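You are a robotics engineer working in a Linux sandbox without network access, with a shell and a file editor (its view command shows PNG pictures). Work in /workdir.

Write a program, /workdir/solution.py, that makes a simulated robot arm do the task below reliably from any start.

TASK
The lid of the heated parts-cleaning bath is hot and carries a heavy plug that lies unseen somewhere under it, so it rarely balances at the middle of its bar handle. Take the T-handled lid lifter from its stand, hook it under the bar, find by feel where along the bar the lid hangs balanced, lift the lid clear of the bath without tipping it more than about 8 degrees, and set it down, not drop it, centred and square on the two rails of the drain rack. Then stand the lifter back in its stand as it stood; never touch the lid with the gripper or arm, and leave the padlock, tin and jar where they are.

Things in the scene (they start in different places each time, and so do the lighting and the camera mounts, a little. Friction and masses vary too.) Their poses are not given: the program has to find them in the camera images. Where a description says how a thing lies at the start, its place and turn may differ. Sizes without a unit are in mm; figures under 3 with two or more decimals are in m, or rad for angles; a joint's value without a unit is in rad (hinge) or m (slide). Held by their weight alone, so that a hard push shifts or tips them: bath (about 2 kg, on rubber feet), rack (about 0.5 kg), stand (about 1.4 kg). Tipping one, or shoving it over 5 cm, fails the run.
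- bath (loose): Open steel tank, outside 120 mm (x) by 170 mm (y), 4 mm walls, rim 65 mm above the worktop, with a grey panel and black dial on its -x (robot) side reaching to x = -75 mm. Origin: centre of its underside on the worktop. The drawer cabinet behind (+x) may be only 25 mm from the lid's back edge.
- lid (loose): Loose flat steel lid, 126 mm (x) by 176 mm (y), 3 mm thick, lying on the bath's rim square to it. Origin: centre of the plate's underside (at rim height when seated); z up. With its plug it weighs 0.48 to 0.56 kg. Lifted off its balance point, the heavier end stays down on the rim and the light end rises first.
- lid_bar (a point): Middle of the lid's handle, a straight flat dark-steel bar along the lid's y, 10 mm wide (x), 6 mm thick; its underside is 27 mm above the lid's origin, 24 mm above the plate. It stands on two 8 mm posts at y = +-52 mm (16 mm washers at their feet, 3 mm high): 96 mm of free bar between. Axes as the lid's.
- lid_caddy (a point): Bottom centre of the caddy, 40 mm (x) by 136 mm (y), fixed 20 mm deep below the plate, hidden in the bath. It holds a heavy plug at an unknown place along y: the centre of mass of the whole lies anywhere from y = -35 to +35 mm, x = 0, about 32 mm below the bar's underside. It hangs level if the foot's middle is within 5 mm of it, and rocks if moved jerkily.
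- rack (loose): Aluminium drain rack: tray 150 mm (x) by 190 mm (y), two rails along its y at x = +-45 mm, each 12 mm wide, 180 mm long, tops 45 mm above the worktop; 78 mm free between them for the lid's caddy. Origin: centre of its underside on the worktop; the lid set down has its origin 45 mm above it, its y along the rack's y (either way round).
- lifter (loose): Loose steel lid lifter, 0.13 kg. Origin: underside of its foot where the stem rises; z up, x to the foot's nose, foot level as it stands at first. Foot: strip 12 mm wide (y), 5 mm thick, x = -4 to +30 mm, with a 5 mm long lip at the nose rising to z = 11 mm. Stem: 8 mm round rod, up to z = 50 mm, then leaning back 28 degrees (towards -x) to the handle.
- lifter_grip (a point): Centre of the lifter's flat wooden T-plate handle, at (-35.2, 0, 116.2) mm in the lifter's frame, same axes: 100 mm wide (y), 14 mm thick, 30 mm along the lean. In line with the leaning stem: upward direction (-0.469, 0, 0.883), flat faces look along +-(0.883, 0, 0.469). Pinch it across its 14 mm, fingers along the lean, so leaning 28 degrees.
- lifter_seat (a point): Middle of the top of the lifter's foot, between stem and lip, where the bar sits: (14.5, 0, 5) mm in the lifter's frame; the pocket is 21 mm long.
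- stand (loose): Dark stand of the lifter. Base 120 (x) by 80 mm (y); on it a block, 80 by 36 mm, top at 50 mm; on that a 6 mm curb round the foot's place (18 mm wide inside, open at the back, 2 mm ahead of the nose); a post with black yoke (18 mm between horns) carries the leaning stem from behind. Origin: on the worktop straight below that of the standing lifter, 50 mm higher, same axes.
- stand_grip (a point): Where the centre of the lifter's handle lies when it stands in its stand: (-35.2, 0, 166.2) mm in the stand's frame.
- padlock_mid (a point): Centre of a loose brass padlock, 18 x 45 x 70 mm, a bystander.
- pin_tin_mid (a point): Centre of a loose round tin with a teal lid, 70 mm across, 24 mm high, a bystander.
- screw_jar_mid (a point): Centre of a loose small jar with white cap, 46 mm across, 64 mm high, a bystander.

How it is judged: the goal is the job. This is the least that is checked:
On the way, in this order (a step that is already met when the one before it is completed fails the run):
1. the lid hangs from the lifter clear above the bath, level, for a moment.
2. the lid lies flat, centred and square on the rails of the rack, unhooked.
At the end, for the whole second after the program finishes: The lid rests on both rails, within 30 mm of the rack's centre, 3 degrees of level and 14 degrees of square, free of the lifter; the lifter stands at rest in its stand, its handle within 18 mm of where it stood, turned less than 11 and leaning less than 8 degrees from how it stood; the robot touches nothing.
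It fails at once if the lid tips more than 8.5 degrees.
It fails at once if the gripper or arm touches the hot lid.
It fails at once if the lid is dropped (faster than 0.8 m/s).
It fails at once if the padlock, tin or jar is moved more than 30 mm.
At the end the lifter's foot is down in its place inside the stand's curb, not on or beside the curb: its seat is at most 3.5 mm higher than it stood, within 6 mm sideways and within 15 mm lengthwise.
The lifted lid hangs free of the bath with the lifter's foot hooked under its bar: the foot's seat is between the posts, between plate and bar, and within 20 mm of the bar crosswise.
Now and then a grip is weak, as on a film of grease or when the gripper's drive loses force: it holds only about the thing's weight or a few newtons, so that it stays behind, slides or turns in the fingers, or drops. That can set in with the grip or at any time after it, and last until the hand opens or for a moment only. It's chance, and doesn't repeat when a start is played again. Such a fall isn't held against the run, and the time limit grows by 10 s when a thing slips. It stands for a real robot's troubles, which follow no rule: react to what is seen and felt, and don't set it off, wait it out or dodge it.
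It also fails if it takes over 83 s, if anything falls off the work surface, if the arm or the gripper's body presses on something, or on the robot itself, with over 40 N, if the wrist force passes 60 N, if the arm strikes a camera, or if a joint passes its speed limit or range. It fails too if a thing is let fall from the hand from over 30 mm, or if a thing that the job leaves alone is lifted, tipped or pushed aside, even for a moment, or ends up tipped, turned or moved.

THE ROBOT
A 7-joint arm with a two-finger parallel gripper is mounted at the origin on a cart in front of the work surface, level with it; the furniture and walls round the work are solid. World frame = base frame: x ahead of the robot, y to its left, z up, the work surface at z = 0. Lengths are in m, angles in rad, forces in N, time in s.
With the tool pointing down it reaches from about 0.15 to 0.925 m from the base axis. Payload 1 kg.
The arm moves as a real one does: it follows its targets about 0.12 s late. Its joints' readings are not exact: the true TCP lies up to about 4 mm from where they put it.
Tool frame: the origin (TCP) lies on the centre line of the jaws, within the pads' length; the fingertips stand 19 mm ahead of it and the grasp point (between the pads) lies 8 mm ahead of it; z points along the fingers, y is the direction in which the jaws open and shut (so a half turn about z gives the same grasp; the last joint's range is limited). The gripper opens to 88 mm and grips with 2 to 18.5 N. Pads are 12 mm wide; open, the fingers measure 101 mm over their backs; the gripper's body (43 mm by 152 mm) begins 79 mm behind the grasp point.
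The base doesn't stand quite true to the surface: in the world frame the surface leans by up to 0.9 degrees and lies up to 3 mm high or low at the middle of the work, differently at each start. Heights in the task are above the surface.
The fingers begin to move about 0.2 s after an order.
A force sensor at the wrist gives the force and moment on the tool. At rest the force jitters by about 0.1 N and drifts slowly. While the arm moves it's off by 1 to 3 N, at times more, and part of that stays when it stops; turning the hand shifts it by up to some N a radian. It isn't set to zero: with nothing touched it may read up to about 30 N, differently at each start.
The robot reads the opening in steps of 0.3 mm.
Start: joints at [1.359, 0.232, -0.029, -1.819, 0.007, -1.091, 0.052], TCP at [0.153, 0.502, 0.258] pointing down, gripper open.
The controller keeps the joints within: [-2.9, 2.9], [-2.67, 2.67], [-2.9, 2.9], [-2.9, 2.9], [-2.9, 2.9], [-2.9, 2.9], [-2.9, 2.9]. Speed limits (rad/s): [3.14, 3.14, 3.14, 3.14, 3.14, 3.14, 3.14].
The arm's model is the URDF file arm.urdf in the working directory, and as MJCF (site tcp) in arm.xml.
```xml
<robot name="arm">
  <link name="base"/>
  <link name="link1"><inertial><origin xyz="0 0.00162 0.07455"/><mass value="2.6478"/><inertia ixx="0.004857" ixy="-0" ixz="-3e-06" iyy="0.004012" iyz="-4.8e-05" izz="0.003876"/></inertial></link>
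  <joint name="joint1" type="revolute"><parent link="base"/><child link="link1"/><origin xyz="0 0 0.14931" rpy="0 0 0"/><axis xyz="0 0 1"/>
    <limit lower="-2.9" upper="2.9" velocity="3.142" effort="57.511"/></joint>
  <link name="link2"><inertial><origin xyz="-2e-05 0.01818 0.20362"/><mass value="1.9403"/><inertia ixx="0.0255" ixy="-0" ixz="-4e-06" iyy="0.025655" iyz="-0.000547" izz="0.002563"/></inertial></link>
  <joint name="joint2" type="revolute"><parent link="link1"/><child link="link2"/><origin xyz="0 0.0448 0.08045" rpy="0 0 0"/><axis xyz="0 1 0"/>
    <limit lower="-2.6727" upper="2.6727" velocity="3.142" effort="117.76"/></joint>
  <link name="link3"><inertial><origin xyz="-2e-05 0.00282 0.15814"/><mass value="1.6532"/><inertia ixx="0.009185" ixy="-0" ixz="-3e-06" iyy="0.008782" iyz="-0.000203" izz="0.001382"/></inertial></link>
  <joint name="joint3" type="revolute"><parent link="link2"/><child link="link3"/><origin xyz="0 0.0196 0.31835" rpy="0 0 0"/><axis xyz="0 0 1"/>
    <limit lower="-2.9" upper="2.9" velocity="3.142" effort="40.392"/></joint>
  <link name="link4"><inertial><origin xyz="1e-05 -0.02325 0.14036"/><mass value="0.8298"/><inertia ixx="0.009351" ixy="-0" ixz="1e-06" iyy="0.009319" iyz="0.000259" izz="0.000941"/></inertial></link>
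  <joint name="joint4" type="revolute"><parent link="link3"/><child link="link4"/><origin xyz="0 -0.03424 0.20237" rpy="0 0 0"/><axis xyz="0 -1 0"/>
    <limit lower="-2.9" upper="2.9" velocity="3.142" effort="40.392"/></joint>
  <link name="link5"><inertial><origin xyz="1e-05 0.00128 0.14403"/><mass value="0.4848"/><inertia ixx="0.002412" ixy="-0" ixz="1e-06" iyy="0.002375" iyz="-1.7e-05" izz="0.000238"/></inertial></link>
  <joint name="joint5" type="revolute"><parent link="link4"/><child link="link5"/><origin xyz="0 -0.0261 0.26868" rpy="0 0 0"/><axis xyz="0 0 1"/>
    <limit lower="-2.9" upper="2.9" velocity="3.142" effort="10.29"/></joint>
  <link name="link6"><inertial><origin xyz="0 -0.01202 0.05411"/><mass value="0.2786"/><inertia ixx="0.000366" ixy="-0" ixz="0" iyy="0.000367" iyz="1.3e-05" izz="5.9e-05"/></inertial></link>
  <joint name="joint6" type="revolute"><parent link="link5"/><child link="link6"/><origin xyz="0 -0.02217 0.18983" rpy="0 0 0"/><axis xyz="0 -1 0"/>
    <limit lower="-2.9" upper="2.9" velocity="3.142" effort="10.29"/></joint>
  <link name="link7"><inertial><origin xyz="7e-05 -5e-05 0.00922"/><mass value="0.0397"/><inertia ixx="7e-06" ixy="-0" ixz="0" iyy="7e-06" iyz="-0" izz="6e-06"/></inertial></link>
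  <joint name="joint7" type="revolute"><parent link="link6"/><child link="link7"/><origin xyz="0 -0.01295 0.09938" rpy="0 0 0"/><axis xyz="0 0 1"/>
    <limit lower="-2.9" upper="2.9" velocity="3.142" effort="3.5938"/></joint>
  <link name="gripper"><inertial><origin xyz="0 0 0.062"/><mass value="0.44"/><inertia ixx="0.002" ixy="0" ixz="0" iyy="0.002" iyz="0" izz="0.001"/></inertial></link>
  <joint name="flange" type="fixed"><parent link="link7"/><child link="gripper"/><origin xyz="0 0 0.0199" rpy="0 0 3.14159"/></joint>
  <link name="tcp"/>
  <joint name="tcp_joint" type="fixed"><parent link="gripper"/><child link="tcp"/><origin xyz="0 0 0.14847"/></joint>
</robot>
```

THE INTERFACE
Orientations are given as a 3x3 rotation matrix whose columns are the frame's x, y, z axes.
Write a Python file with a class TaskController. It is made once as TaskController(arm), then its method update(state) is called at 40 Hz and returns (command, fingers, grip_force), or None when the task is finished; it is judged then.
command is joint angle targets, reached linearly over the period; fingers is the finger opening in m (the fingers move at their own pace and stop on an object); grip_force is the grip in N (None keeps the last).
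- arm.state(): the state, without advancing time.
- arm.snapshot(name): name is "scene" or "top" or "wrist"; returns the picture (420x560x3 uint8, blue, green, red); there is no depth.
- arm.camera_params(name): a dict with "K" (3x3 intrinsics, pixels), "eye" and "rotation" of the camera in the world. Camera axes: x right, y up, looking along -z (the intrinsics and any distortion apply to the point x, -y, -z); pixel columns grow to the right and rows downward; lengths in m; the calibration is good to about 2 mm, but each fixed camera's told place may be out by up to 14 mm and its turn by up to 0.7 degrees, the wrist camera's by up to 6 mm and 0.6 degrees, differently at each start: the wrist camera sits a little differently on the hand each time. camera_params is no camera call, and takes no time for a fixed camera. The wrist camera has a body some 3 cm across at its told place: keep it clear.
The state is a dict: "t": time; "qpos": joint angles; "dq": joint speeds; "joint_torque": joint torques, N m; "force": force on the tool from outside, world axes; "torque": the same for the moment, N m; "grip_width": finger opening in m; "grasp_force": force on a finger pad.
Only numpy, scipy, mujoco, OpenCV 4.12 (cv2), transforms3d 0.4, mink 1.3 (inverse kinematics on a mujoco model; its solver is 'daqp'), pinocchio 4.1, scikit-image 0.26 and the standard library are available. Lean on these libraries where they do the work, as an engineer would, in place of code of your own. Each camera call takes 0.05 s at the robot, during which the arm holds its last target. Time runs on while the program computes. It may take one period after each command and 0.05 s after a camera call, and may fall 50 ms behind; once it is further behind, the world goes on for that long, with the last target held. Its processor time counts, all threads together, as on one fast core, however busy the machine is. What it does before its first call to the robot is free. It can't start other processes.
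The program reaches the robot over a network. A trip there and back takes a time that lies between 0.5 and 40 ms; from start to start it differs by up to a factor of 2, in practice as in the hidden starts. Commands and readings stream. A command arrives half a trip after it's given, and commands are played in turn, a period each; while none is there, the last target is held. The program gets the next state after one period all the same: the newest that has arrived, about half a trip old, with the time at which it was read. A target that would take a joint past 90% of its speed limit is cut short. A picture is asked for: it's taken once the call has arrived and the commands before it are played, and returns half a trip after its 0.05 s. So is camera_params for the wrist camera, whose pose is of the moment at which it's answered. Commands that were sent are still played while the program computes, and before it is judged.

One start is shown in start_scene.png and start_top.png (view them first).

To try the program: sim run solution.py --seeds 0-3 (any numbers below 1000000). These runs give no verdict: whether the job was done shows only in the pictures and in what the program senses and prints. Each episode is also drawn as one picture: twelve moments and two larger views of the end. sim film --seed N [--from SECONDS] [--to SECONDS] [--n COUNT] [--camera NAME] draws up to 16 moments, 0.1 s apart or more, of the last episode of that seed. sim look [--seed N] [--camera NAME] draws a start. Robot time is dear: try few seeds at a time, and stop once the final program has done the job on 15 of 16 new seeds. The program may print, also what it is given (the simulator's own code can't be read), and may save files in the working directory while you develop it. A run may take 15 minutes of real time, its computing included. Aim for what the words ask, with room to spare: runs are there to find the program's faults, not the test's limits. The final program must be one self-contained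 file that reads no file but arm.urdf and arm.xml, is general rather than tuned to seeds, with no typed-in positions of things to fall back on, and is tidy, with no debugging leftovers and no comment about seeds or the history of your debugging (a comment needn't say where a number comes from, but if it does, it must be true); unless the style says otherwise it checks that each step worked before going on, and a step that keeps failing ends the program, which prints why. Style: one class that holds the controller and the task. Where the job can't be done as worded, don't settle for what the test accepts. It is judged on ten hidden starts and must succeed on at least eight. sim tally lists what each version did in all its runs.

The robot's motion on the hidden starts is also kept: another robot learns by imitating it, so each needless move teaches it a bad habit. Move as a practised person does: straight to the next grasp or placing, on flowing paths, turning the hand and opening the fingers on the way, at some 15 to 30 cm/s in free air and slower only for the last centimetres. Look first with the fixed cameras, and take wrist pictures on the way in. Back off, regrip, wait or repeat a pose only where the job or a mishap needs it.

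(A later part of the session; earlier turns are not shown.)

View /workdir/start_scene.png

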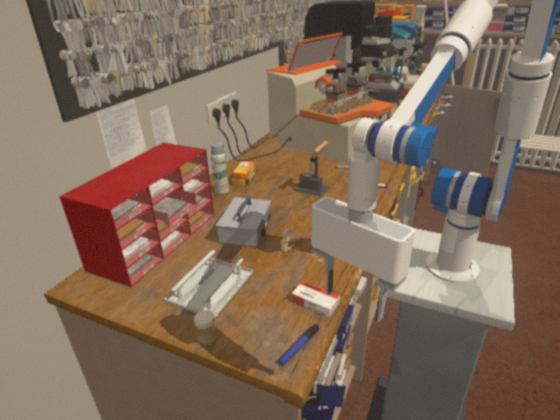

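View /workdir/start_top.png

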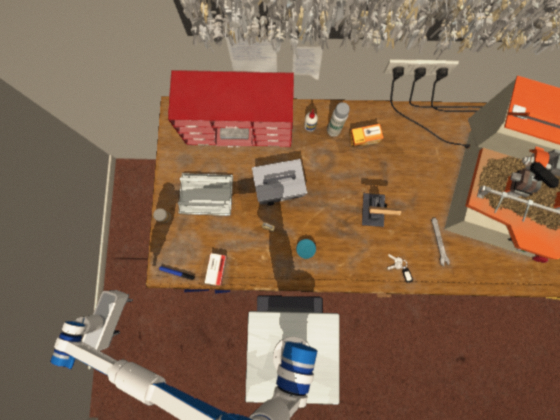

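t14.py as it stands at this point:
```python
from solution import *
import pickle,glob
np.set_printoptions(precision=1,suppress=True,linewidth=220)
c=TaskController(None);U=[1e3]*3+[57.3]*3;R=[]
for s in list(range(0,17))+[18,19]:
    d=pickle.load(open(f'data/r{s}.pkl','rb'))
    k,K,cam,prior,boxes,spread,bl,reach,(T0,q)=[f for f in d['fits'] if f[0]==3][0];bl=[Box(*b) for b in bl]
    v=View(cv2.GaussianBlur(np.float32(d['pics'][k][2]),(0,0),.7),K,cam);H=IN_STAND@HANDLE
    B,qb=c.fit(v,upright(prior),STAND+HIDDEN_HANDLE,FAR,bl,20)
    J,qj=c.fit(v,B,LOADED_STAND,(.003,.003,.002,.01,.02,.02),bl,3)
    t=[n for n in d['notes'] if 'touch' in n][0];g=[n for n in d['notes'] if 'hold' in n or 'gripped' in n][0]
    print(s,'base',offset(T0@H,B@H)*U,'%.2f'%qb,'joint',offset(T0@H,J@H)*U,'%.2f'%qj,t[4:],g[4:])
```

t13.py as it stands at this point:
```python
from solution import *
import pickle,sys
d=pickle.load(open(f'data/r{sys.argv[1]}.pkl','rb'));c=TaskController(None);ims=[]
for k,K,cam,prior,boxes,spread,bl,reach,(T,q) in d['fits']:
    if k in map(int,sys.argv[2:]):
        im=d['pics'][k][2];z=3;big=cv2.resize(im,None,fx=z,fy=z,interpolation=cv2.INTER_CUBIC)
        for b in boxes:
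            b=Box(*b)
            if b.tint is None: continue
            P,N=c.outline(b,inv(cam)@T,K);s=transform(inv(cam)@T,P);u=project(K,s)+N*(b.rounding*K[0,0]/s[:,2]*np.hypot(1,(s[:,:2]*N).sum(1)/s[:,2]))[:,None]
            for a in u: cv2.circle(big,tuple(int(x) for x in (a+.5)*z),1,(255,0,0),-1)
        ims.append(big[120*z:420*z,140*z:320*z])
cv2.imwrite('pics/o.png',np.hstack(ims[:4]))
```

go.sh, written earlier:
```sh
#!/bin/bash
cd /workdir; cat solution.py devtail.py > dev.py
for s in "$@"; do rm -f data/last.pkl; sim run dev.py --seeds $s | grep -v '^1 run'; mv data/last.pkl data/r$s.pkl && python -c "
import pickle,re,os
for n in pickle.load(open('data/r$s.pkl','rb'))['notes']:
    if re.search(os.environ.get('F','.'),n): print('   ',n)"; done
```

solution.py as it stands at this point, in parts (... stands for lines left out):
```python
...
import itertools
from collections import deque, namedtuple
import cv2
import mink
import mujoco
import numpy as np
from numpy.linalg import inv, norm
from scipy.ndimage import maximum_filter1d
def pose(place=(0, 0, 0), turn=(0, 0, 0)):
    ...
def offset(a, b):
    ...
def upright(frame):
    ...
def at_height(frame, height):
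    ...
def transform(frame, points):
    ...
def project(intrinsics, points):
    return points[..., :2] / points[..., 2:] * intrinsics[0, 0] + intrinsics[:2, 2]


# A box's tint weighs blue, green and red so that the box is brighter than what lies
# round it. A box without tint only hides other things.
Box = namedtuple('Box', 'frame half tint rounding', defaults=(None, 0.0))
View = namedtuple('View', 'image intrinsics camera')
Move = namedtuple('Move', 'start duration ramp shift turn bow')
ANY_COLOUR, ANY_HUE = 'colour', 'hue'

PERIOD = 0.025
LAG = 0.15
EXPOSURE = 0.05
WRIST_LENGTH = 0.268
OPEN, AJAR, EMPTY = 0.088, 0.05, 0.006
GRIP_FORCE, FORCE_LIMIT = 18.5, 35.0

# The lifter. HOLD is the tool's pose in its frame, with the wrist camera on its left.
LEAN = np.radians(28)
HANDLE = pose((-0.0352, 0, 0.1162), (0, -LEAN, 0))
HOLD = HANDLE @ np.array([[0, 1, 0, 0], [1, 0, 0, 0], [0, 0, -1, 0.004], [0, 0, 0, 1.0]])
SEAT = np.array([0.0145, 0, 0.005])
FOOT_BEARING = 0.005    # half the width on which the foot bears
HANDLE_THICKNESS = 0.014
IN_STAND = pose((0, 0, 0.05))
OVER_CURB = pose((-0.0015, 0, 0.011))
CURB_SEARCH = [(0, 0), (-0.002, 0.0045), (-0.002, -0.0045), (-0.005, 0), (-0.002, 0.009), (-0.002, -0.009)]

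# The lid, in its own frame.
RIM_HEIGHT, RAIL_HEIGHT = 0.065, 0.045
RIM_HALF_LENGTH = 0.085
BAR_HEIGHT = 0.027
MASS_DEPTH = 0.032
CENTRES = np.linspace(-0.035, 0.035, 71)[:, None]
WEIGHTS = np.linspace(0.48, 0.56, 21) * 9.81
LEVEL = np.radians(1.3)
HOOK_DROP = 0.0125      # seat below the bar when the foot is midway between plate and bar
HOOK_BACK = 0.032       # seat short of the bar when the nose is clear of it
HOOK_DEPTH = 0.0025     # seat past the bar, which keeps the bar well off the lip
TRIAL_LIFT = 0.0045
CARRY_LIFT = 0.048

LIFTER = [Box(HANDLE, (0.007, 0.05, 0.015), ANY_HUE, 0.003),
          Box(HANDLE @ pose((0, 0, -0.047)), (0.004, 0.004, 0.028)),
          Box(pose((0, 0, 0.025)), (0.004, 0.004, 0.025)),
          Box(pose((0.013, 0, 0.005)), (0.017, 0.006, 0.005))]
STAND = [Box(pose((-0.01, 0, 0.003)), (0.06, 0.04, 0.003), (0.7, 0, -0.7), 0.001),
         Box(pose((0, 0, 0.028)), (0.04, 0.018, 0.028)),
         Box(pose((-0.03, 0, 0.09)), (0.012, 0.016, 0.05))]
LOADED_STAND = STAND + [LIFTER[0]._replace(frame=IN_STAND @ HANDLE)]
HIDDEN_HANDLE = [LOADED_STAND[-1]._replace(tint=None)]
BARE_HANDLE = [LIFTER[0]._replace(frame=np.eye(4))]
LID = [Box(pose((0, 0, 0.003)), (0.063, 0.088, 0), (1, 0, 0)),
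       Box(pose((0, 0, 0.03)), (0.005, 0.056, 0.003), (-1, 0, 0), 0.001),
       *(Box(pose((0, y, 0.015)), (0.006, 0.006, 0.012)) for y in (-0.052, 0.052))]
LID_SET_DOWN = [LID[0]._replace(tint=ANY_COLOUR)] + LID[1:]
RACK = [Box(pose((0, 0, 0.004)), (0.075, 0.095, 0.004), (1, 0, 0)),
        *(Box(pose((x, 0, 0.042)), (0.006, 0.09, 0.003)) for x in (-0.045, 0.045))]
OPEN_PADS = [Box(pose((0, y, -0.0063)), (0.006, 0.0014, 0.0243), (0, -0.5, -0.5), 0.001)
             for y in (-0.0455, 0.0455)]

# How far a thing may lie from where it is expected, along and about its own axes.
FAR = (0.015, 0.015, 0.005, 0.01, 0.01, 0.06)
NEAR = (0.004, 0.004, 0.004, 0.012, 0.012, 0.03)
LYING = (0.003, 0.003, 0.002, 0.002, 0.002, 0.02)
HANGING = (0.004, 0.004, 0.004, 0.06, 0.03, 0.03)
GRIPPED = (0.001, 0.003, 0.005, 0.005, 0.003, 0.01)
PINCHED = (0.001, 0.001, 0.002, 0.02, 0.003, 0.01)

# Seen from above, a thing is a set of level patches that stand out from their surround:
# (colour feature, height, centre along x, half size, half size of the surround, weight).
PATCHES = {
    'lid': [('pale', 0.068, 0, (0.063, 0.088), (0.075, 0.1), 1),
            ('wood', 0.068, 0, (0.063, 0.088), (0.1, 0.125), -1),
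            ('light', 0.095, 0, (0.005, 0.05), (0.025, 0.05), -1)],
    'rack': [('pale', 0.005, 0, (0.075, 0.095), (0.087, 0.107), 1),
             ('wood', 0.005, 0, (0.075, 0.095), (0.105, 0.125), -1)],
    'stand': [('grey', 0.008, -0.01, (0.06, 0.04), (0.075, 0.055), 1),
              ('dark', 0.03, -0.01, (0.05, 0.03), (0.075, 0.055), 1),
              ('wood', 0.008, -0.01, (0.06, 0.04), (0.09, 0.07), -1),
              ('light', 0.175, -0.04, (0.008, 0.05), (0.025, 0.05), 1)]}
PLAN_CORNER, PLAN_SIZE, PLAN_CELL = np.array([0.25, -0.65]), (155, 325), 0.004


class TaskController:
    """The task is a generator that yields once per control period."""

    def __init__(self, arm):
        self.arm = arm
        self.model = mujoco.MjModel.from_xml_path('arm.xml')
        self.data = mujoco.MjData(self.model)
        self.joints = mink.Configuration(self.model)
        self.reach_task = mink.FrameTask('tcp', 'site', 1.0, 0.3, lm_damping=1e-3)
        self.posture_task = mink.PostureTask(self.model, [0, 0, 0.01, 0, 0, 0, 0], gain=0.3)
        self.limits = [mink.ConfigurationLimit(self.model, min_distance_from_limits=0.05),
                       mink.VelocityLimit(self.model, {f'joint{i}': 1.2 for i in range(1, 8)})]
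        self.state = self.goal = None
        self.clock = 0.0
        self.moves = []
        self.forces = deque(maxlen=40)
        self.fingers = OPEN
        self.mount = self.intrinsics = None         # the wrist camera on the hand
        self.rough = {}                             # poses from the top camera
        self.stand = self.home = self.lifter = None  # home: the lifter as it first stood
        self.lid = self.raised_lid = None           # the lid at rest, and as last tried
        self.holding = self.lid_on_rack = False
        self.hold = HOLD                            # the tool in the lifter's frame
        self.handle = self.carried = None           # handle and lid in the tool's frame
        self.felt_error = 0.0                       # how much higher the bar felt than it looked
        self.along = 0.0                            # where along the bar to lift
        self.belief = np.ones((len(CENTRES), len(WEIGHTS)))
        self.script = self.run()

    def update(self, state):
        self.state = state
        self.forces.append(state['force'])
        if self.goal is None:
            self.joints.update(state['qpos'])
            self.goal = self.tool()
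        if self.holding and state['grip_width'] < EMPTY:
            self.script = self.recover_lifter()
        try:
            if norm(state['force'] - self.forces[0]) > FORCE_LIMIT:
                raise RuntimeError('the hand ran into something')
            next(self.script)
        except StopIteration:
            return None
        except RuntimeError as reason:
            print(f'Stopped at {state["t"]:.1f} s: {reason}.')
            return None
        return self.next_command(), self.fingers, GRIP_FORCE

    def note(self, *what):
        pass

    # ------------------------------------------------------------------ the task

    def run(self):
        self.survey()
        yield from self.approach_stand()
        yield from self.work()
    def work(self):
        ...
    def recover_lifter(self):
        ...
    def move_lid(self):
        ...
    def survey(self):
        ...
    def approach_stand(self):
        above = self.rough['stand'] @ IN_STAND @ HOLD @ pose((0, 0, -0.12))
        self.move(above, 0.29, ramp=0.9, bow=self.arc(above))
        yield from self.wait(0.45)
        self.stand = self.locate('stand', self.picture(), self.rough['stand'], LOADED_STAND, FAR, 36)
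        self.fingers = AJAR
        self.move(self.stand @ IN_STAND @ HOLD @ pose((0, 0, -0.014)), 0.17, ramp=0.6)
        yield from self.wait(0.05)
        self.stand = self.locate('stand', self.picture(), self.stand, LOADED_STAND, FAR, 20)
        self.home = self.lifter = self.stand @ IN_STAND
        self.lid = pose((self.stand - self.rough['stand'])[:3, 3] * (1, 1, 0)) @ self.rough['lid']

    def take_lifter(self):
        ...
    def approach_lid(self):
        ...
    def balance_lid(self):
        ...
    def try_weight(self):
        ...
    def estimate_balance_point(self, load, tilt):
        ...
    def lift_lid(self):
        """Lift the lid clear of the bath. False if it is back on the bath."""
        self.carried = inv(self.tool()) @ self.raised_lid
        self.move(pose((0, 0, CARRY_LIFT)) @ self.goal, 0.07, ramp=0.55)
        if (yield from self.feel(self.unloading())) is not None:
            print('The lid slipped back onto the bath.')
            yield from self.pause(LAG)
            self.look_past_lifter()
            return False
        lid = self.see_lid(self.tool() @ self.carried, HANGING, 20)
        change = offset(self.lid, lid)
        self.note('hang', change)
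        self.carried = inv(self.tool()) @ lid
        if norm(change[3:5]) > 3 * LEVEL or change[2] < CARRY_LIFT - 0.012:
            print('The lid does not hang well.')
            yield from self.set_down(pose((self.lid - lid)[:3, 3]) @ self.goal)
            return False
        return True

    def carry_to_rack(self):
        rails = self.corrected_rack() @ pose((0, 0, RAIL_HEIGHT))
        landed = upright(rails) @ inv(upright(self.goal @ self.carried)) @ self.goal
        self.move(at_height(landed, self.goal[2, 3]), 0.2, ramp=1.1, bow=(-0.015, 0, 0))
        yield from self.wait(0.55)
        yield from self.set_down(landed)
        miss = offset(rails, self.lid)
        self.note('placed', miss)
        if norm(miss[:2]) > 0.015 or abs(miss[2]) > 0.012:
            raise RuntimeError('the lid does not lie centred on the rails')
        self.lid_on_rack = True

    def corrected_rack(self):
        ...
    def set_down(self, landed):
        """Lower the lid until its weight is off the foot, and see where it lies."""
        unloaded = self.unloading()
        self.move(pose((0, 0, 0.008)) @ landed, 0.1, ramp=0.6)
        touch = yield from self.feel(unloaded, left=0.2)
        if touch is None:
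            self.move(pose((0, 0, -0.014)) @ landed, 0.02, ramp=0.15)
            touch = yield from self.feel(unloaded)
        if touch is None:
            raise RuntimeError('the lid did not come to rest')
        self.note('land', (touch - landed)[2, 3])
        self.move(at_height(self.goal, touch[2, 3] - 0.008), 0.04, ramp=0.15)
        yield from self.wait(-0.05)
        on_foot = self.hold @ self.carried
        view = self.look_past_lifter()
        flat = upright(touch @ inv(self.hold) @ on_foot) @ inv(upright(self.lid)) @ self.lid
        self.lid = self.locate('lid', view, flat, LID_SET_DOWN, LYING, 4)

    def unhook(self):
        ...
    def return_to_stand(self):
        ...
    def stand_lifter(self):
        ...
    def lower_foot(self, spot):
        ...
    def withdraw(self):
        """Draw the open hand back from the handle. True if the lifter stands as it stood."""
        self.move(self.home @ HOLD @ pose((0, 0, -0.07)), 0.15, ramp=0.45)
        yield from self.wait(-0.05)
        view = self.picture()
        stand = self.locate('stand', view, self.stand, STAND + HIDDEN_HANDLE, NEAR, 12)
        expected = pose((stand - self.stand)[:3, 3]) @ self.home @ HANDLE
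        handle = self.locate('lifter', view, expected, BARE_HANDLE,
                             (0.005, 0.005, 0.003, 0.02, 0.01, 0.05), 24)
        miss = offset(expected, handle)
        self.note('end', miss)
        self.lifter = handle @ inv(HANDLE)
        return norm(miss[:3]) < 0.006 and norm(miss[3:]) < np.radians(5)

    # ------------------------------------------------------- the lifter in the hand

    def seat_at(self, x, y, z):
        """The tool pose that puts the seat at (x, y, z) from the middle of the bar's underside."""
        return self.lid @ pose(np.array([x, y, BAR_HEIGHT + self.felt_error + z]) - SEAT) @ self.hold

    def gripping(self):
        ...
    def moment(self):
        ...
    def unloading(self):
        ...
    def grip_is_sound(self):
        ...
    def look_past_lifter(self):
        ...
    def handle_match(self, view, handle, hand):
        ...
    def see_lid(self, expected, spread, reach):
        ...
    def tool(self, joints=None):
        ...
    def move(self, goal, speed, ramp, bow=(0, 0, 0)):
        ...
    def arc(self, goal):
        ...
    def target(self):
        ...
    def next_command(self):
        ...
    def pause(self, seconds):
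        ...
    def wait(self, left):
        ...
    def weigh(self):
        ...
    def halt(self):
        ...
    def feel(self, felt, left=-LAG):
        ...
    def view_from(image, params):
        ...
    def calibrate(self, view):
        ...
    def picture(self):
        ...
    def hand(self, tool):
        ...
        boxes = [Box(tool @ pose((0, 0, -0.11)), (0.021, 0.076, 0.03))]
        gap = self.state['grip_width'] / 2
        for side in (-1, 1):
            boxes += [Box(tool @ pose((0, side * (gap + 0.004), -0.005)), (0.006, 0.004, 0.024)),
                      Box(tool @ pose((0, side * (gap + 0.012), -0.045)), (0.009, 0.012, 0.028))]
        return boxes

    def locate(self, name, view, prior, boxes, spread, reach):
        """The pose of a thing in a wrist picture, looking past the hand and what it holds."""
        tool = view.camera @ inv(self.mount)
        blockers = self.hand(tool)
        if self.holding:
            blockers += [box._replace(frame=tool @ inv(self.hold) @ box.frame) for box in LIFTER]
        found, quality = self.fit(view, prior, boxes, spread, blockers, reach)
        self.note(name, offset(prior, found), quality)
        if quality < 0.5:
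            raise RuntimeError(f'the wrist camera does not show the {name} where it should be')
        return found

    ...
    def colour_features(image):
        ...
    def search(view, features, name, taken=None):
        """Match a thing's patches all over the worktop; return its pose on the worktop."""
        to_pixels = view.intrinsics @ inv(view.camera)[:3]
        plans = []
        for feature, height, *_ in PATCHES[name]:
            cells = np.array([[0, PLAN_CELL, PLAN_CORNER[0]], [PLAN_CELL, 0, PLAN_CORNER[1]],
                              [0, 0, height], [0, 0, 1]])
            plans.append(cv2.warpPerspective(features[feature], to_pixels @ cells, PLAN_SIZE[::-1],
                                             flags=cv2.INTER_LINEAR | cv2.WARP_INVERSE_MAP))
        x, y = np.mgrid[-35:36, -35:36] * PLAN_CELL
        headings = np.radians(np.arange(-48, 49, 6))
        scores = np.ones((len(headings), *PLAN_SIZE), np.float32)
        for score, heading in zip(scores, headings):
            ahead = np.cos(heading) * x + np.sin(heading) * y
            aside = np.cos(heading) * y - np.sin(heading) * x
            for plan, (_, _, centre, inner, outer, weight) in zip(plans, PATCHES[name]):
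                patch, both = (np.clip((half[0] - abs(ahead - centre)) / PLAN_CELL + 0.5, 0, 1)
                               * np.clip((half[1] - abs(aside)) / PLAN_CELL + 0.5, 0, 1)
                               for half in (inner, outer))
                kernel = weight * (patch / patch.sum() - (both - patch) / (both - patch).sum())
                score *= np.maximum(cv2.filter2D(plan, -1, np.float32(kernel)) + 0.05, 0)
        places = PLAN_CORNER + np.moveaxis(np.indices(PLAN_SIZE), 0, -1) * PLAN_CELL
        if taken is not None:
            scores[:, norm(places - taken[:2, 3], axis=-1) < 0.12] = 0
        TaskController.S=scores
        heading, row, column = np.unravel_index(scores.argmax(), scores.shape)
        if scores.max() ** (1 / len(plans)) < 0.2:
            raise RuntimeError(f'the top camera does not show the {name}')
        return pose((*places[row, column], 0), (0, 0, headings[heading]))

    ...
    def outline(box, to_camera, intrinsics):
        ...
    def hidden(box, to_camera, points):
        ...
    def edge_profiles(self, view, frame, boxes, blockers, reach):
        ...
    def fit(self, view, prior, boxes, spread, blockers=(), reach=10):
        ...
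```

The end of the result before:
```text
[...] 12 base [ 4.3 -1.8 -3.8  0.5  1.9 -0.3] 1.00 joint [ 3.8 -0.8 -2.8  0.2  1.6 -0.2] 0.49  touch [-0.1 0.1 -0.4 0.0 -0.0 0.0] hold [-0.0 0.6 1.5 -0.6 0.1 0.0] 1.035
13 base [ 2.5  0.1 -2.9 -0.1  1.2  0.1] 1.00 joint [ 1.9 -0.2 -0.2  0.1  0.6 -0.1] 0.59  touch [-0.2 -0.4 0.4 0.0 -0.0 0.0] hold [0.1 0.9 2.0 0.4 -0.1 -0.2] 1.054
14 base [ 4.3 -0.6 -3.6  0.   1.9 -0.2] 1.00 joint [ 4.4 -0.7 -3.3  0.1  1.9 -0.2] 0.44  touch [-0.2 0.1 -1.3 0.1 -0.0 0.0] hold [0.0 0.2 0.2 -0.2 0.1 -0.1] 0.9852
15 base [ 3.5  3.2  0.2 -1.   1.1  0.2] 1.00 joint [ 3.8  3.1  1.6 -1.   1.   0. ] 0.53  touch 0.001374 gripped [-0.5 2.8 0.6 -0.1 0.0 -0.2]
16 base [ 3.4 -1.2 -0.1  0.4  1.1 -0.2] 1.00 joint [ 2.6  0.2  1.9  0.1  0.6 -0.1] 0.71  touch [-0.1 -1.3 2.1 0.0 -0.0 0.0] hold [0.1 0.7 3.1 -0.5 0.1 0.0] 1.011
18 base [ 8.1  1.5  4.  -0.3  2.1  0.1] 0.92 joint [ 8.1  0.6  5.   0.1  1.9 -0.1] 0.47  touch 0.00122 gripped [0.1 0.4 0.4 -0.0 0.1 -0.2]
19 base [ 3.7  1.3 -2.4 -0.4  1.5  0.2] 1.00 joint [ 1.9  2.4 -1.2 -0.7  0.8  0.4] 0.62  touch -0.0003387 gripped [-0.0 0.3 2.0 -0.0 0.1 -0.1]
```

```bash
cd /workdir; cat > t14.py <<'E'
from solution import *
import pickle,glob
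np.set_printoptions(precision=1,suppress=True,linewidth=220)
c=TaskController(None);U=[1e3]*3+[57.3]*3;D=[]
for s in list(range(0,17))+[18,19]:
    d=pickle.load(open(f'data/r{s}.pkl','rb'))
    k,K,cam,prior,boxes,spread,bl,reach,(T0,q)=[f for f in d['fits'] if f[0]==3][0];bl=[Box(*b) for b in bl]
    D.append((s,View(cv2.GaussianBlur(np.float32(d['pics'][k][2]),(0,0),.7),K,cam),prior,bl,T0))
H=IN_STAND@HANDLE
for cx,th in((-.007,.006),(-.007,.004),(-.008,.004),(-.006,.006),(-.008,.008),(-.005,.008),(-.009,.002)):
    S=[Box(pose((cx,0,th/2)),(.06,.04,th/2),(.7,0,-.7),.001)]+STAND[1:];R=[]
    for s,v,prior,bl,T0 in D:
        B,qb=c.fit(v,upright(prior),S+HIDDEN_HANDLE,FAR,bl,20)
        J,qj=c.fit(v,B,S+LOADED_STAND[-1:],(.003,.003,.002,.01,.02,.02),bl,4)
        R.append(np.r_[offset(T0@H,B@H)*U,offset(T0@H,J@H)*U,qj*100,offset(upright(J),J)[3:5]*57.3,(J[2,3]-T0[2,3])*1e3])
    R=np.array(R);print(cx,th,np.median(R,0),'\n    sd',R.std(0))
    if (cx,th)==(-.007,.006): keep=R
print(keep)
E
python t14.py
```

```text
-0.007 0.006 [ 0.5 -0.6 -0.9  0.1  1.2  0.  -0.1  0.1  0.3 -0.   1.  -0.  96.9 -0.2 -0.2 -0.4] 
    sd [0.9 1.4 1.3 0.4 0.4 0.2 0.2 0.7 0.9 0.2 0.1 0.1 2.4 0.4 0.5 0.9]
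-0.007 0.004 [ 1.5 -0.1  1.6  0.   1.2  0.1 -0.   0.2  1.1 -0.1  0.9 -0.  97.3 -0.3 -0.2  0.3] 
    sd [ 0.9  1.3  1.2  0.4  0.4  0.2  0.5  0.7  1.   0.2  0.2  0.1 10.1  0.4  0.5  0.9]
-0.008 0.004 [ 2.4 -0.1  1.1  0.   1.2  0.1  0.1  0.2  1.  -0.1  0.7  0.  95.7 -0.3 -0.4  0.5] 
    sd [ 0.9  1.3  1.2  0.4  0.4  0.2  1.2  0.7  0.9  0.2  0.4  0.1 16.7  0.4  0.5  1.1]
-0.006 0.006 [-0.4 -0.6 -0.4  0.1  1.2  0.  -0.1  0.1  0.6 -0.   1.3 -0.  97.4 -0.3  0.1 -0.4] 
    sd [0.9 1.4 1.3 0.4 0.4 0.2 0.2 0.7 0.9 0.2 0.1 0.1 2.5 0.4 0.5 0.9]
-0.008 0.008 [ 0.2 -1.  -3.7  0.1  1.2  0.  -0.3 -0.2 -1.8  0.   0.8 -0.  94.6 -0.2 -0.3 -2.3] 
    sd [ 1.4  1.4  1.9  0.4  0.4  0.2  1.   0.8  1.4  0.2  0.3  0.1 10.8  0.4  0.4  1.5]
-0.005 0.008 [-2.4 -1.1 -2.1  0.1  1.2  0.  -0.1  0.2  0.4 -0.1  1.6 -0.  93.5 -0.2  0.5 -0.7] 
    sd [ 1.4  1.4  1.9  0.4  0.4  0.2  1.   0.7  0.9  0.2  0.3  0.1 16.5  0.4  0.5  1. ]
-0.009 0.002 [ 4.3  0.2  2.8 -0.   1.3  0.1  3.4  0.6  2.  -0.   1.2  0.1 53.7 -0.3  0.1  2.8] 
    sd [0.9 1.3 1.2 0.4 0.4 0.2 1.6 0.7 1.7 0.2 0.6 0.1 9.9 0.4 0.4 1.6]
[[ -0.4   1.   -0.6  -0.3   1.    0.2  -0.    0.8   1.2  -0.2   0.9   0.  100.    0.2  -0.    0.4]
 [ -0.3  -1.3   0.1   0.5   0.9   0.1   0.1   0.5   1.3  -0.1   0.9   0.1  98.9  -0.7   0.3   0.7]
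 [  0.1   1.9   0.7  -0.6   1.    0.2  -0.8   0.7   1.7  -0.2   0.5  -0.1  93.5   0.5  -0.4   0.8]
 [  1.9   0.4  -1.1  -0.1   1.8   0.1   0.    0.6   1.6  -0.1   0.8   0.1  98.4   0.   -1.    0.8]
 [ -0.5  -1.5   0.7   0.5   0.8  -0.1   0.2   0.4   1.5  -0.1   0.9   0.1  96.2  -0.7   0.3   0.8]
 [  0.    0.7  -1.6  -0.3   1.3   0.3  -0.1  -0.    0.1  -0.    1.   -0.1  98.4   0.4  -0.2  -0.7]
 [ -1.   -1.4   0.4   0.5   0.7  -0.1  -0.1   0.    0.2  -0.    1.   -0.1  96.2  -0.5   0.5  -0.5]
 [  1.6   1.   -0.4  -0.3   1.6   0.    0.2   0.3   2.2  -0.1   0.8  -0.1  96.8   0.4  -0.8   1.5]
 [  0.5  -1.2  -1.    0.3   1.3  -0.2  -0.1   0.    0.3  -0.    1.   -0.   99.5  -0.4  -0.2  -0.4]
 [ -0.3  -1.5  -2.1   0.4   1.2  -0.1  -0.2  -0.1  -0.1  -0.    1.   -0.1  90.4  -0.5  -0.   -0.8]
 [ -0.7  -0.8  -0.9   0.3   0.9   0.2  -0.1   0.    0.1  -0.    1.   -0.   96.3  -0.3   0.3  -0.6]
 [  1.5  -1.4  -2.7   0.4   1.9  -0.1  -0.1  -0.1   0.3   0.    1.   -0.1  96.2  -0.3  -1.   -0.5]
 [  1.7  -1.8  -2.3   0.5   1.9  -0.3  -0.1   0.    0.2  -0.    1.   -0.   98.9  -0.6  -0.9  -0.6]
 [ -0.1   0.   -1.5  -0.1   1.2   0.2  -0.1   0.1   0.1  -0.1   1.   -0.1  96.3   0.   -0.1  -0.6]
 [  1.6  -0.6  -2.2   0.1   1.9  -0.2  -0.1   0.    0.1  -0.    1.    0.   94.1  -0.2  -0.7  -0.7]
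 [  0.8   3.2   1.6  -1.    1.1   0.2   0.3   3.2   2.8  -1.    0.7   0.1 100.    0.1  -0.3   2.1]
 [  0.8  -1.2   1.3   0.4   1.1  -0.2   0.1   0.3   1.9  -0.    0.8  -0.1  98.9  -0.6  -0.1   1.2]
 [  1.6   0.   -2.6  -0.1   1.9  -0.   -0.1   0.    0.1  -0.    1.    0.   96.9   0.1  -1.   -0.7]
 [  1.1   1.2  -0.8  -0.4   1.5   0.2   0.    0.3   1.5  -0.    0.9  -0.1  99.5   0.6  -0.7   0.8]]
```

```bash
cd /workdir; cat > e4.py <<'E'
exec(open('ed.py').read())
rep("Box(pose((-0.01, 0, 0.003)), (0.06","Box(pose((-0.0065, 0, 0.003)), (0.06")
s=s.replace("0.008, -0.01,","0.008, -0.0065,").replace("0.03, -0.01,","0.03, -0.0065,").replace("0.175, -0.04,","0.175, -0.037,")
rep("""        self.stand = self.locate('stand', self.picture(), self.stand, LOADED_STAND, FAR, 20)
""","""        view = self.picture()
        base = self.locate('stand', view, upright(self.stand), STAND + HIDDEN_HANDLE, FAR, 20)
        self.stand = self.locate('lifter', view, base, LOADED_STAND, NEAR, 4)
""")
rep("        TaskController.S=scores\n","")
rep("""        if taken is not None:
""","""        scores[:, (abs(places - WORK_MIDDLE) > WORK_HALF).any(-1)] = 0
        if taken is not None:
""")
rep("PLAN_CORNER, PLAN_SIZE","WORK_MIDDLE, WORK_HALF = (0.55, 0), (0.25, 0.53)      # the part of the worktop searched\nPLAN_CORNER, PLAN_SIZE")
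rep("** (1 / len(plans)) < 0.2","** (1 / len(plans)) < 0.25")
between("        handle = self.locate('lifter', view, expected, BARE","    # ---------",'''        handle, quality = self.fit(view, expected, BARE_HANDLE, NEAR, self.blockers(view), 4)
        self.note('end', offset(expected, handle), quality)
        if quality > 0.75 and norm((handle - expected)[:3, 3]) < 0.005:
            return True
        print('The lifter does not stand as it stood.')
        self.lifter = self.locate('lifter', view, expected, BARE_HANDLE, ASKEW, 30) @ inv(HANDLE)
        return False

''')
between("    def locate(self,","        self.note(name","""    def blockers(self, view):
        \"\"\"Boxes round the hand, and what it holds, as they were for this wrist picture.\"\"\"
        tool = view.camera @ inv(self.mount)
        held = [box._replace(frame=tool @ inv(self.hold) @ box.frame) for box in LIFTER]
        return self.hand(tool) + (held if self.holding else [])

    def locate(self, name, view, prior, boxes, spread, reach):
        \"\"\"The pose of a thing that has to be in this wrist picture.\"\"\"
        found, quality = self.fit(view, prior, boxes, spread, self.blockers(view), reach)
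""")
rep("GRIPPED = (","ASKEW = (0.01, 0.01, 0.004, 0.03, 0.01, 0.1)\nGRIPPED = (")
rep("""        lid = self.see_lid(self.tool() @ self.carried, HANGING, 20)
""","""        view = self.look_past_lifter()
        lid = self.locate('lid', view, self.tool() @ inv(self.hold) @ self.carried, LID, HANGING, 6)
""")
rep("self.carried = inv(self.tool()) @ self.raised_lid","self.carried = self.hold @ inv(self.tool()) @ self.raised_lid")
rep("self.carried = inv(self.tool()) @ lid","self.carried = self.hold @ inv(self.tool()) @ lid")
rep("upright(self.goal @ self.carried)","upright(self.goal @ inv(self.hold) @ self.carried)")
rep("        on_foot = self.hold @ self.carried\n","")
rep("inv(self.hold) @ on_foot","inv(self.hold) @ self.carried")
rep("        self.handle = self.carried = None           # handle and lid in the tool's frame\n","        self.handle = None                          # as last seen, in the tool's frame\n        self.carried = None                         # the hanging lid in the lifter's frame\n")
save()
E
python e4.py; python t13.py 18 9 10 11; F='stand|lifter|gripped|touch|probe|hang|land|placed|stood|end|SLIP|Trace' ./go.sh 17 20 21 22 23 | grep -v drawn
```

View /workdir/pics/o.png

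```text
seed 17: ran (29.07 s, 0.38 s of it while the program computed)
  peaks (forces smoothed over 0.04 s; joint_speed as a share of its limit): {'wrist_N': 8.18, 'joint_speed': 0.39}
  printed:
    Done: the lid is on the rack and the lifter in its stand.
    3.5 stand [21.6 -11.9 -4.8 0.3 -0.4 0.9] 0.9388
    4.9 stand [-1.5 3.4 -1.0 0.0 0.0 0.2] 1
    4.9 lifter [-0.1 0.2 1.8 0.4 -0.4 -0.0] 0.933
    6.0 gripped [-0.0 0.2 0.4 -0.0 -0.0 -0.0]
    12.2 touch 0.000758
    13.2 probe 0 [-0.02 0.17 4.61] [-0.2 1.5 4.0 2.7 -0.2 -0.6]
    15.2 touch 0.0007775
    16.2 probe -0.01483 [0.10 0.04 5.25] [1.0 1.7 3.7 -0.2 0.4 -0.8]
    17.6 hang [1.1 2.3 50.9 -0.4 0.4 -0.7]
    21.3 land -0.002253
    21.7 placed [-0.1 2.6 -0.6 0.3 0.1 0.1]
    26.4 stood [0.2 0.1 -0.1 -0.0 -0.0 0.0]
    27.7 stand [0.3 -0.7 -1.4 0.0 0.1 0.0] 1
    27.7 end [-0.6 0.1 0.5 0.1 -0.4 -0.1] 0.8393
seed 20: ran (31.53 s, 0.42 s of it while the program computed)
  peaks (forces smoothed over 0.04 s; joint_speed as a share of its limit): {'wrist_N': 7.47, 'joint_speed': 0.39}
  printed:
    Done: the lid is on the rack and the lifter in its stand.
    4.3 stand [-2.0 7.1 0.3 -0.9 -0.5 1.5] 0.9182
    5.5 stand [0.7 1.5 -0.8 -0.2 0.1 -0.0] 1
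    5.5 lifter [-0.1 0.2 1.8 -0.8 -0.7 -0.0] 0.9794
    6.6 gripped [-0.2 0.2 0.2 -0.0 0.0 -0.2]
    12.1 touch 0.0002162
    13.0 probe 0 [-0.13 -0.03 5.34] [0.1 -2.2 4.4 -3.1 0.2 0.1]
    15.1 touch 0.0003051
    16.1 probe 0.007831 [0.02 0.00 5.24] [0.8 -0.8 5.1 0.3 0.8 -0.4]
    17.5 hang [0.6 -1.0 53.3 0.3 1.4 -0.3]
    22.3 land -0.00278
    22.7 placed [-0.1 -0.6 -1.8 -0.6 0.5 0.2]
    28.8 stood [0.3 -0.7 -0.1 -0.0 -0.1 -0.0]
    30.2 stand [-0.2 -0.8 -1.8 -0.0 0.1 0.0] 1
    30.2 end [-0.4 -0.5 1.2 0.0 -0.6 -0.0] 0.9643
seed 21: ran (28.21 s, 0.42 s of it while the program computed)
  peaks (forces smoothed over 0.04 s; joint_speed as a share of its limit): {'wrist_N': 8.97, 'joint_speed': 0.3}
  printed:
    Done: the lid is on the rack and the lifter in its stand.
    3.9 stand [-9.6 -18.4 -0.1 -0.8 0.3 -1.5] 0.9342
    5.2 stand [-0.1 -0.5 -0.4 -0.2 0.3 0.2] 1
    5.2 lifter [-0.1 0.2 1.4 -0.8 -0.1 -0.3] 0.9741
    6.3 gripped [-0.1 0.3 -0.3 -0.0 0.0 -0.0]
    13.3 touch 0.0009185
    14.3 probe 0 [-0.20 0.05 5.22] [-0.3 0.1 2.7 -0.3 0.2 -0.1]
    15.8 hang [-0.5 -0.7 49.8 -0.5 0.1 -0.2]
    20.3 land -0.002529
    20.7 placed [-1.0 -0.0 0.3 -0.9 0.7 0.3]
    25.4 stood [0.3 0.2 -0.2 -0.0 -0.1 0.0]
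    26.8 stand [0.3 -0.8 -1.5 0.0 0.2 0.1] 1
    26.8 end [-0.7 0.5 -0.5 -0.0 -0.5 -0.3] 0.9375
seed 22: ran (30.67 s, 0.36 s of it while the program computed)
  peaks (forces smoothed over 0.04 s; joint_speed as a share of its limit): {'wrist_N': 6.94, 'joint_speed': 0.32}
  printed:
    Done: the lid is on the rack and the lifter in its stand.
    4.2 stand [2.5 1.6 -4.9 -0.5 0.1 -2.3] 0.9935
    5.5 stand [-0.2 0.5 -0.2 -0.1 0.1 0.0] 1
    5.5 lifter [-0.2 0.2 1.6 -0.4 -0.1 -0.1] 1
    6.6 gripped [-0.2 -0.0 -0.1 0.0 0.0 -0.0]
    12.2 touch 0.0008581
    13.2 probe 0 [-0.10 -0.17 4.99] [0.1 -2.2 3.6 -3.1 -0.3 0.5]
    15.2 touch 0.0008948
    16.2 probe 0.01058 [-0.05 -0.09 5.32] [1.5 -1.4 3.4 -0.7 0.3 0.6]
    17.6 hang [0.8 -1.3 51.0 -0.7 0.4 0.6]
    21.8 land -0.002127
    22.2 placed [1.3 2.7 -0.9 -0.2 1.1 0.2]
    27.9 stood [0.5 -0.0 -0.1 -0.0 -0.1 0.0]
    29.3 stand [0.2 -0.4 -1.8 -0.0 0.1 0.1] 1
    29.3 end [-0.5 -0.1 0.6 0.1 -0.7 -0.0] 0.964
seed 23: ran (32.09 s, 0.42 s of it while the program computed)
  peaks (forces smoothed over 0.04 s; joint_speed as a share of its limit): {'wrist_N': 7.22, 'joint_speed': 0.36}
  printed:
    Done: the lid is on the rack and the lifter in its stand.
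    4.6 stand [2.2 8.2 3.0 -0.7 -0.5 0.4] 0.9563
    5.8 stand [0.8 0.9 -1.0 -0.0 0.0 0.1] 1
    5.8 lifter [-0.2 0.1 1.3 -0.7 -0.6 -0.1] 0.9744
    7.0 gripped [-0.0 0.1 0.1 0.0 0.0 -0.0]
    14.1 touch 0.00053
    15.0 probe 0 [-0.09 -0.13 4.00] [0.3 -1.7 3.1 -3.2 -0.5 0.4]
    17.3 touch 0.0008553
    18.2 probe 0.02427 [0.10 -0.10 5.13] [0.9 1.1 3.2 -0.0 0.2 0.5]
    19.7 hang [1.0 0.8 50.6 -1.2 0.1 -0.2]
    23.9 land -0.002007
    24.3 placed [0.6 -0.2 -1.2 -1.0 0.1 0.5]
    29.3 stood [0.3 -0.4 -0.1 -0.0 -0.1 -0.0]
    30.7 stand [-0.1 -0.6 -1.5 -0.0 0.1 0.0] 1
    30.7 end [-0.3 -0.2 1.4 0.0 -0.5 -0.1] 0.9554
```

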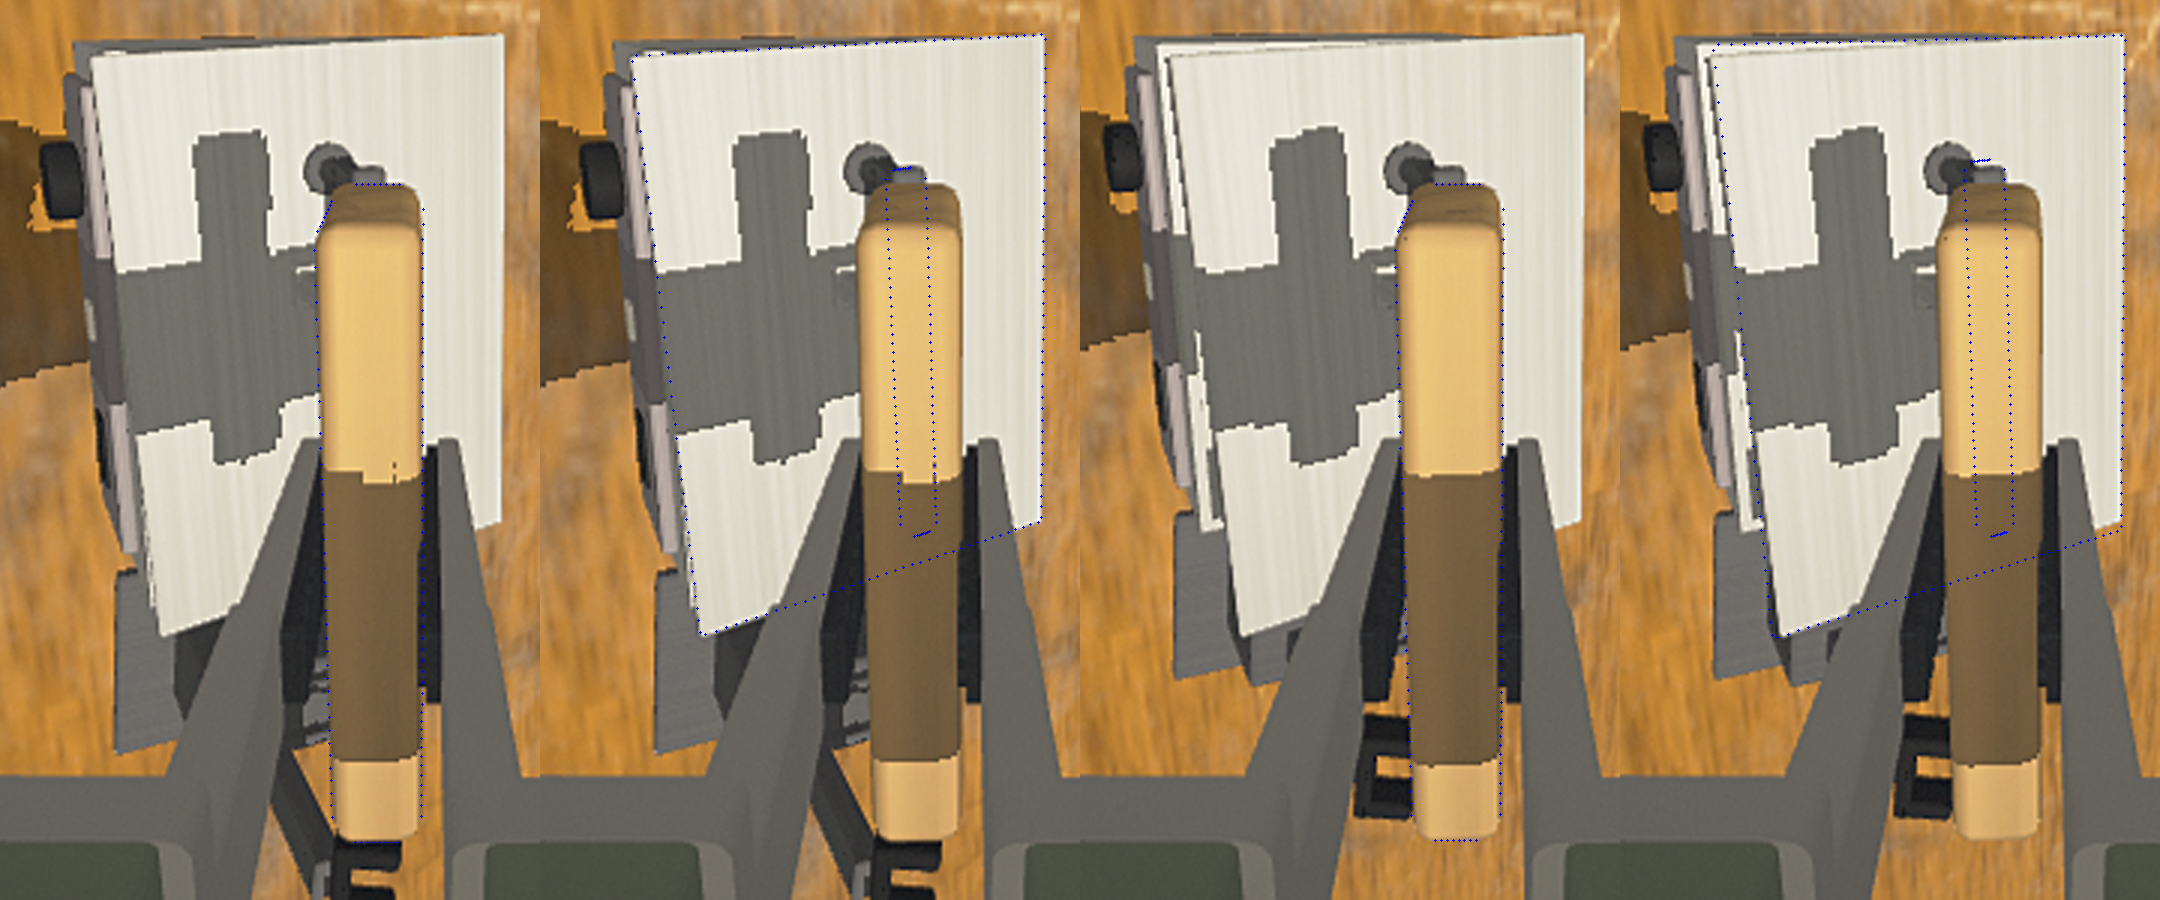

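```bash
cd /workdir; cat > e5.py <<'E'
exec(open('ed.py').read())
rep("self.carried, LID, HANGING, 6)","self.carried, LID_OVER_STEEL, HANGING, 3)")
s=s.replace("LID_SET_DOWN","LID_OVER_STEEL")
save()
E
python e5.py; export F='touch|probe|hang|land|placed|stood|end|SLIP|Trace|unhook'
t(){ echo "=== $2"; FAULT="$2" ./go.sh $1 | grep -v drawn; cp data/r$1.pkl data/r9$1.pkl; }
t 24 "('approach_lid',1.5,99,'weak')"; t 25 "('try_weight',0.3,99,'weak')"; t 26 "('carry_to_rack',1.2,0.03,0.0145)"; t 27 "('return_to_stand',1.0,0.05,0.0145)"
```

```text
=== ('approach_lid',1.5,99,'weak')
seed 24: ran (54.98 s, 0.38 s of it while the program computed)
  peaks (forces smoothed over 0.04 s; joint_speed as a share of its limit): {'wrist_N': 11.01, 'joint_speed': 0.37}
  printed:
    The grip has given.
    The lifter does not stand as it stood.
    The lifter does not stand as it stood.
    The grip has given.
    Done: the lid is on the rack and the lifter in its stand.
    7.1 SLIP [0.0 0.0 -3.0 0.0 0.0 0.0]
    13.9 stood [1.3 -0.4 -1.6 -0.0 -0.1 -0.0]
    15.9 SLIP [0.0 0.0 -3.0 0.0 0.0 0.0]
    21.4 touch 0.0009902
    22.4 probe 0 [-0.05 -0.25 3.78] [-0.0 -1.6 3.4 -2.9 -0.3 0.1]
    24.7 touch 0.001265
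    25.6 probe 0.02795 [-0.09 0.11 5.09] [1.7 -0.0 3.5 -1.5 -0.0 1.0]
    27.7 touch 0.001346
    28.6 probe 0.0334 [-0.11 -0.13 5.06] [1.2 0.8 3.2 0.1 -0.0 0.2]
    30.1 hang [1.2 0.4 50.8 -0.2 0.0 0.1]
    33.7 land 0.002449
    34.1 placed [0.5 0.1 3.8 0.3 -0.1 0.0]
    34.1 unhook [0.66 32.81 20.34]
    40.1 stood [-0.4 -0.1 6.6 -0.0 -0.1 0.0]
    41.4 stood [-0.9 4.5 2.7 -0.0 -0.2 0.0]
    42.7 end [-0.4 4.5 3.1 -0.1 -0.3 0.3] 0.9286
    45.8 stood [0.6 -0.8 7.3 -0.0 -0.2 -0.0]
    47.1 stood [-0.8 4.2 1.7 -0.0 -0.2 -0.0]
    48.5 end [-0.3 4.6 3.4 0.1 -0.4 -0.5] 0.9018
    52.2 stood [1.7 -0.7 -4.1 -0.0 -0.2 -0.0]
    53.6 end [-0.6 1.0 1.3 -0.0 -0.5 -0.1] 0.9286
=== ('try_weight',0.3,99,'weak')
seed 25: ran (33.72 s, 0.37 s of it while the program computed)
  peaks (forces smoothed over 0.04 s; joint_speed as a share of its limit): {'wrist_N': 5.82, 'joint_speed': 0.36}
  printed:
    The lid did not come up with the lifter.
    Stopped at 32.3 s: the wrist camera does not show the lid where it should be.
    14.0 touch 0.004611
    15.9 SLIP [0.0 0.0 -4.0 0.0 0.0 0.0]
    15.9 unhook [4.15 -0.08 35.61]
    21.9 stood [-0.4 -0.4 2.1 -0.0 -0.0 -0.0]
    27.0 SLIP [0.0 0.0 -4.0 0.0 0.0 0.0]
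    29.9 touch -0.0009755
    30.9 probe 0 [0.00 0.07 4.07] [-0.2 -1.4 2.8 -1.0 -0.4 0.6]
=== ('carry_to_rack',1.2,0.03,0.0145)
seed 26: ran (31.32 s, 0.39 s of it while the program computed)
  peaks (forces smoothed over 0.04 s; joint_speed as a share of its limit): {'wrist_N': 6.82, 'joint_speed': 0.43}
  printed:
    Done: the lid is on the rack and the lifter in its stand.
    13.5 touch 0.0001108
    14.4 probe 0 [-0.13 -0.03 5.03] [0.7 -1.3 3.2 -3.0 -0.3 0.6]
    16.5 touch 0.0002552
    17.5 probe 0.009799 [-0.13 0.06 5.23] [0.6 1.2 3.5 -0.0 0.5 -0.7]
    18.9 hang [-1.8 0.7 54.2 0.1 0.9 -0.6]
    23.4 land 0.001784
    23.9 placed [0.7 0.7 1.1 -0.5 0.8 -0.1]
    23.9 unhook [2.66 8.04 17.89]
    28.6 stood [0.5 -0.2 0.3 -0.0 -0.1 -0.0]
    29.9 end [-0.2 0.0 1.6 0.1 -0.5 -0.2] 0.9286
=== ('return_to_stand',1.0,0.05,0.0145)
seed 27: ran (31.06 s, 0.4 s of it while the program computed)
  peaks (forces smoothed over 0.04 s; joint_speed as a share of its limit): {'wrist_N': 6.95, 'joint_speed': 0.43}
  printed:
    Done: the lid is on the rack and the lifter in its stand.
    12.4 touch 0.0003267
    13.4 probe 0 [-0.18 0.26 3.86] [0.7 0.9 3.8 2.9 -0.3 -0.5]
    15.7 touch 0.0001423
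    16.6 probe -0.0269 [0.03 0.23 5.31] [2.5 1.6 3.3 -0.3 0.4 -0.9]
    18.1 hang [2.4 2.0 51.1 -0.2 0.4 -0.9]
    22.1 land 0.001276
    22.5 placed [0.8 0.0 2.1 0.2 -0.1 0.1]
    22.5 unhook [-0.48 -28.76 19.31]
    26.3 SLIP [0.0 0.0 -2.0 0.0 0.0 0.0]
    28.3 stood [0.6 -0.3 0.4 -0.0 -0.1 -0.0]
    29.7 end [-0.6 -0.0 0.9 0.0 -0.3 -0.2] 0.9196
```

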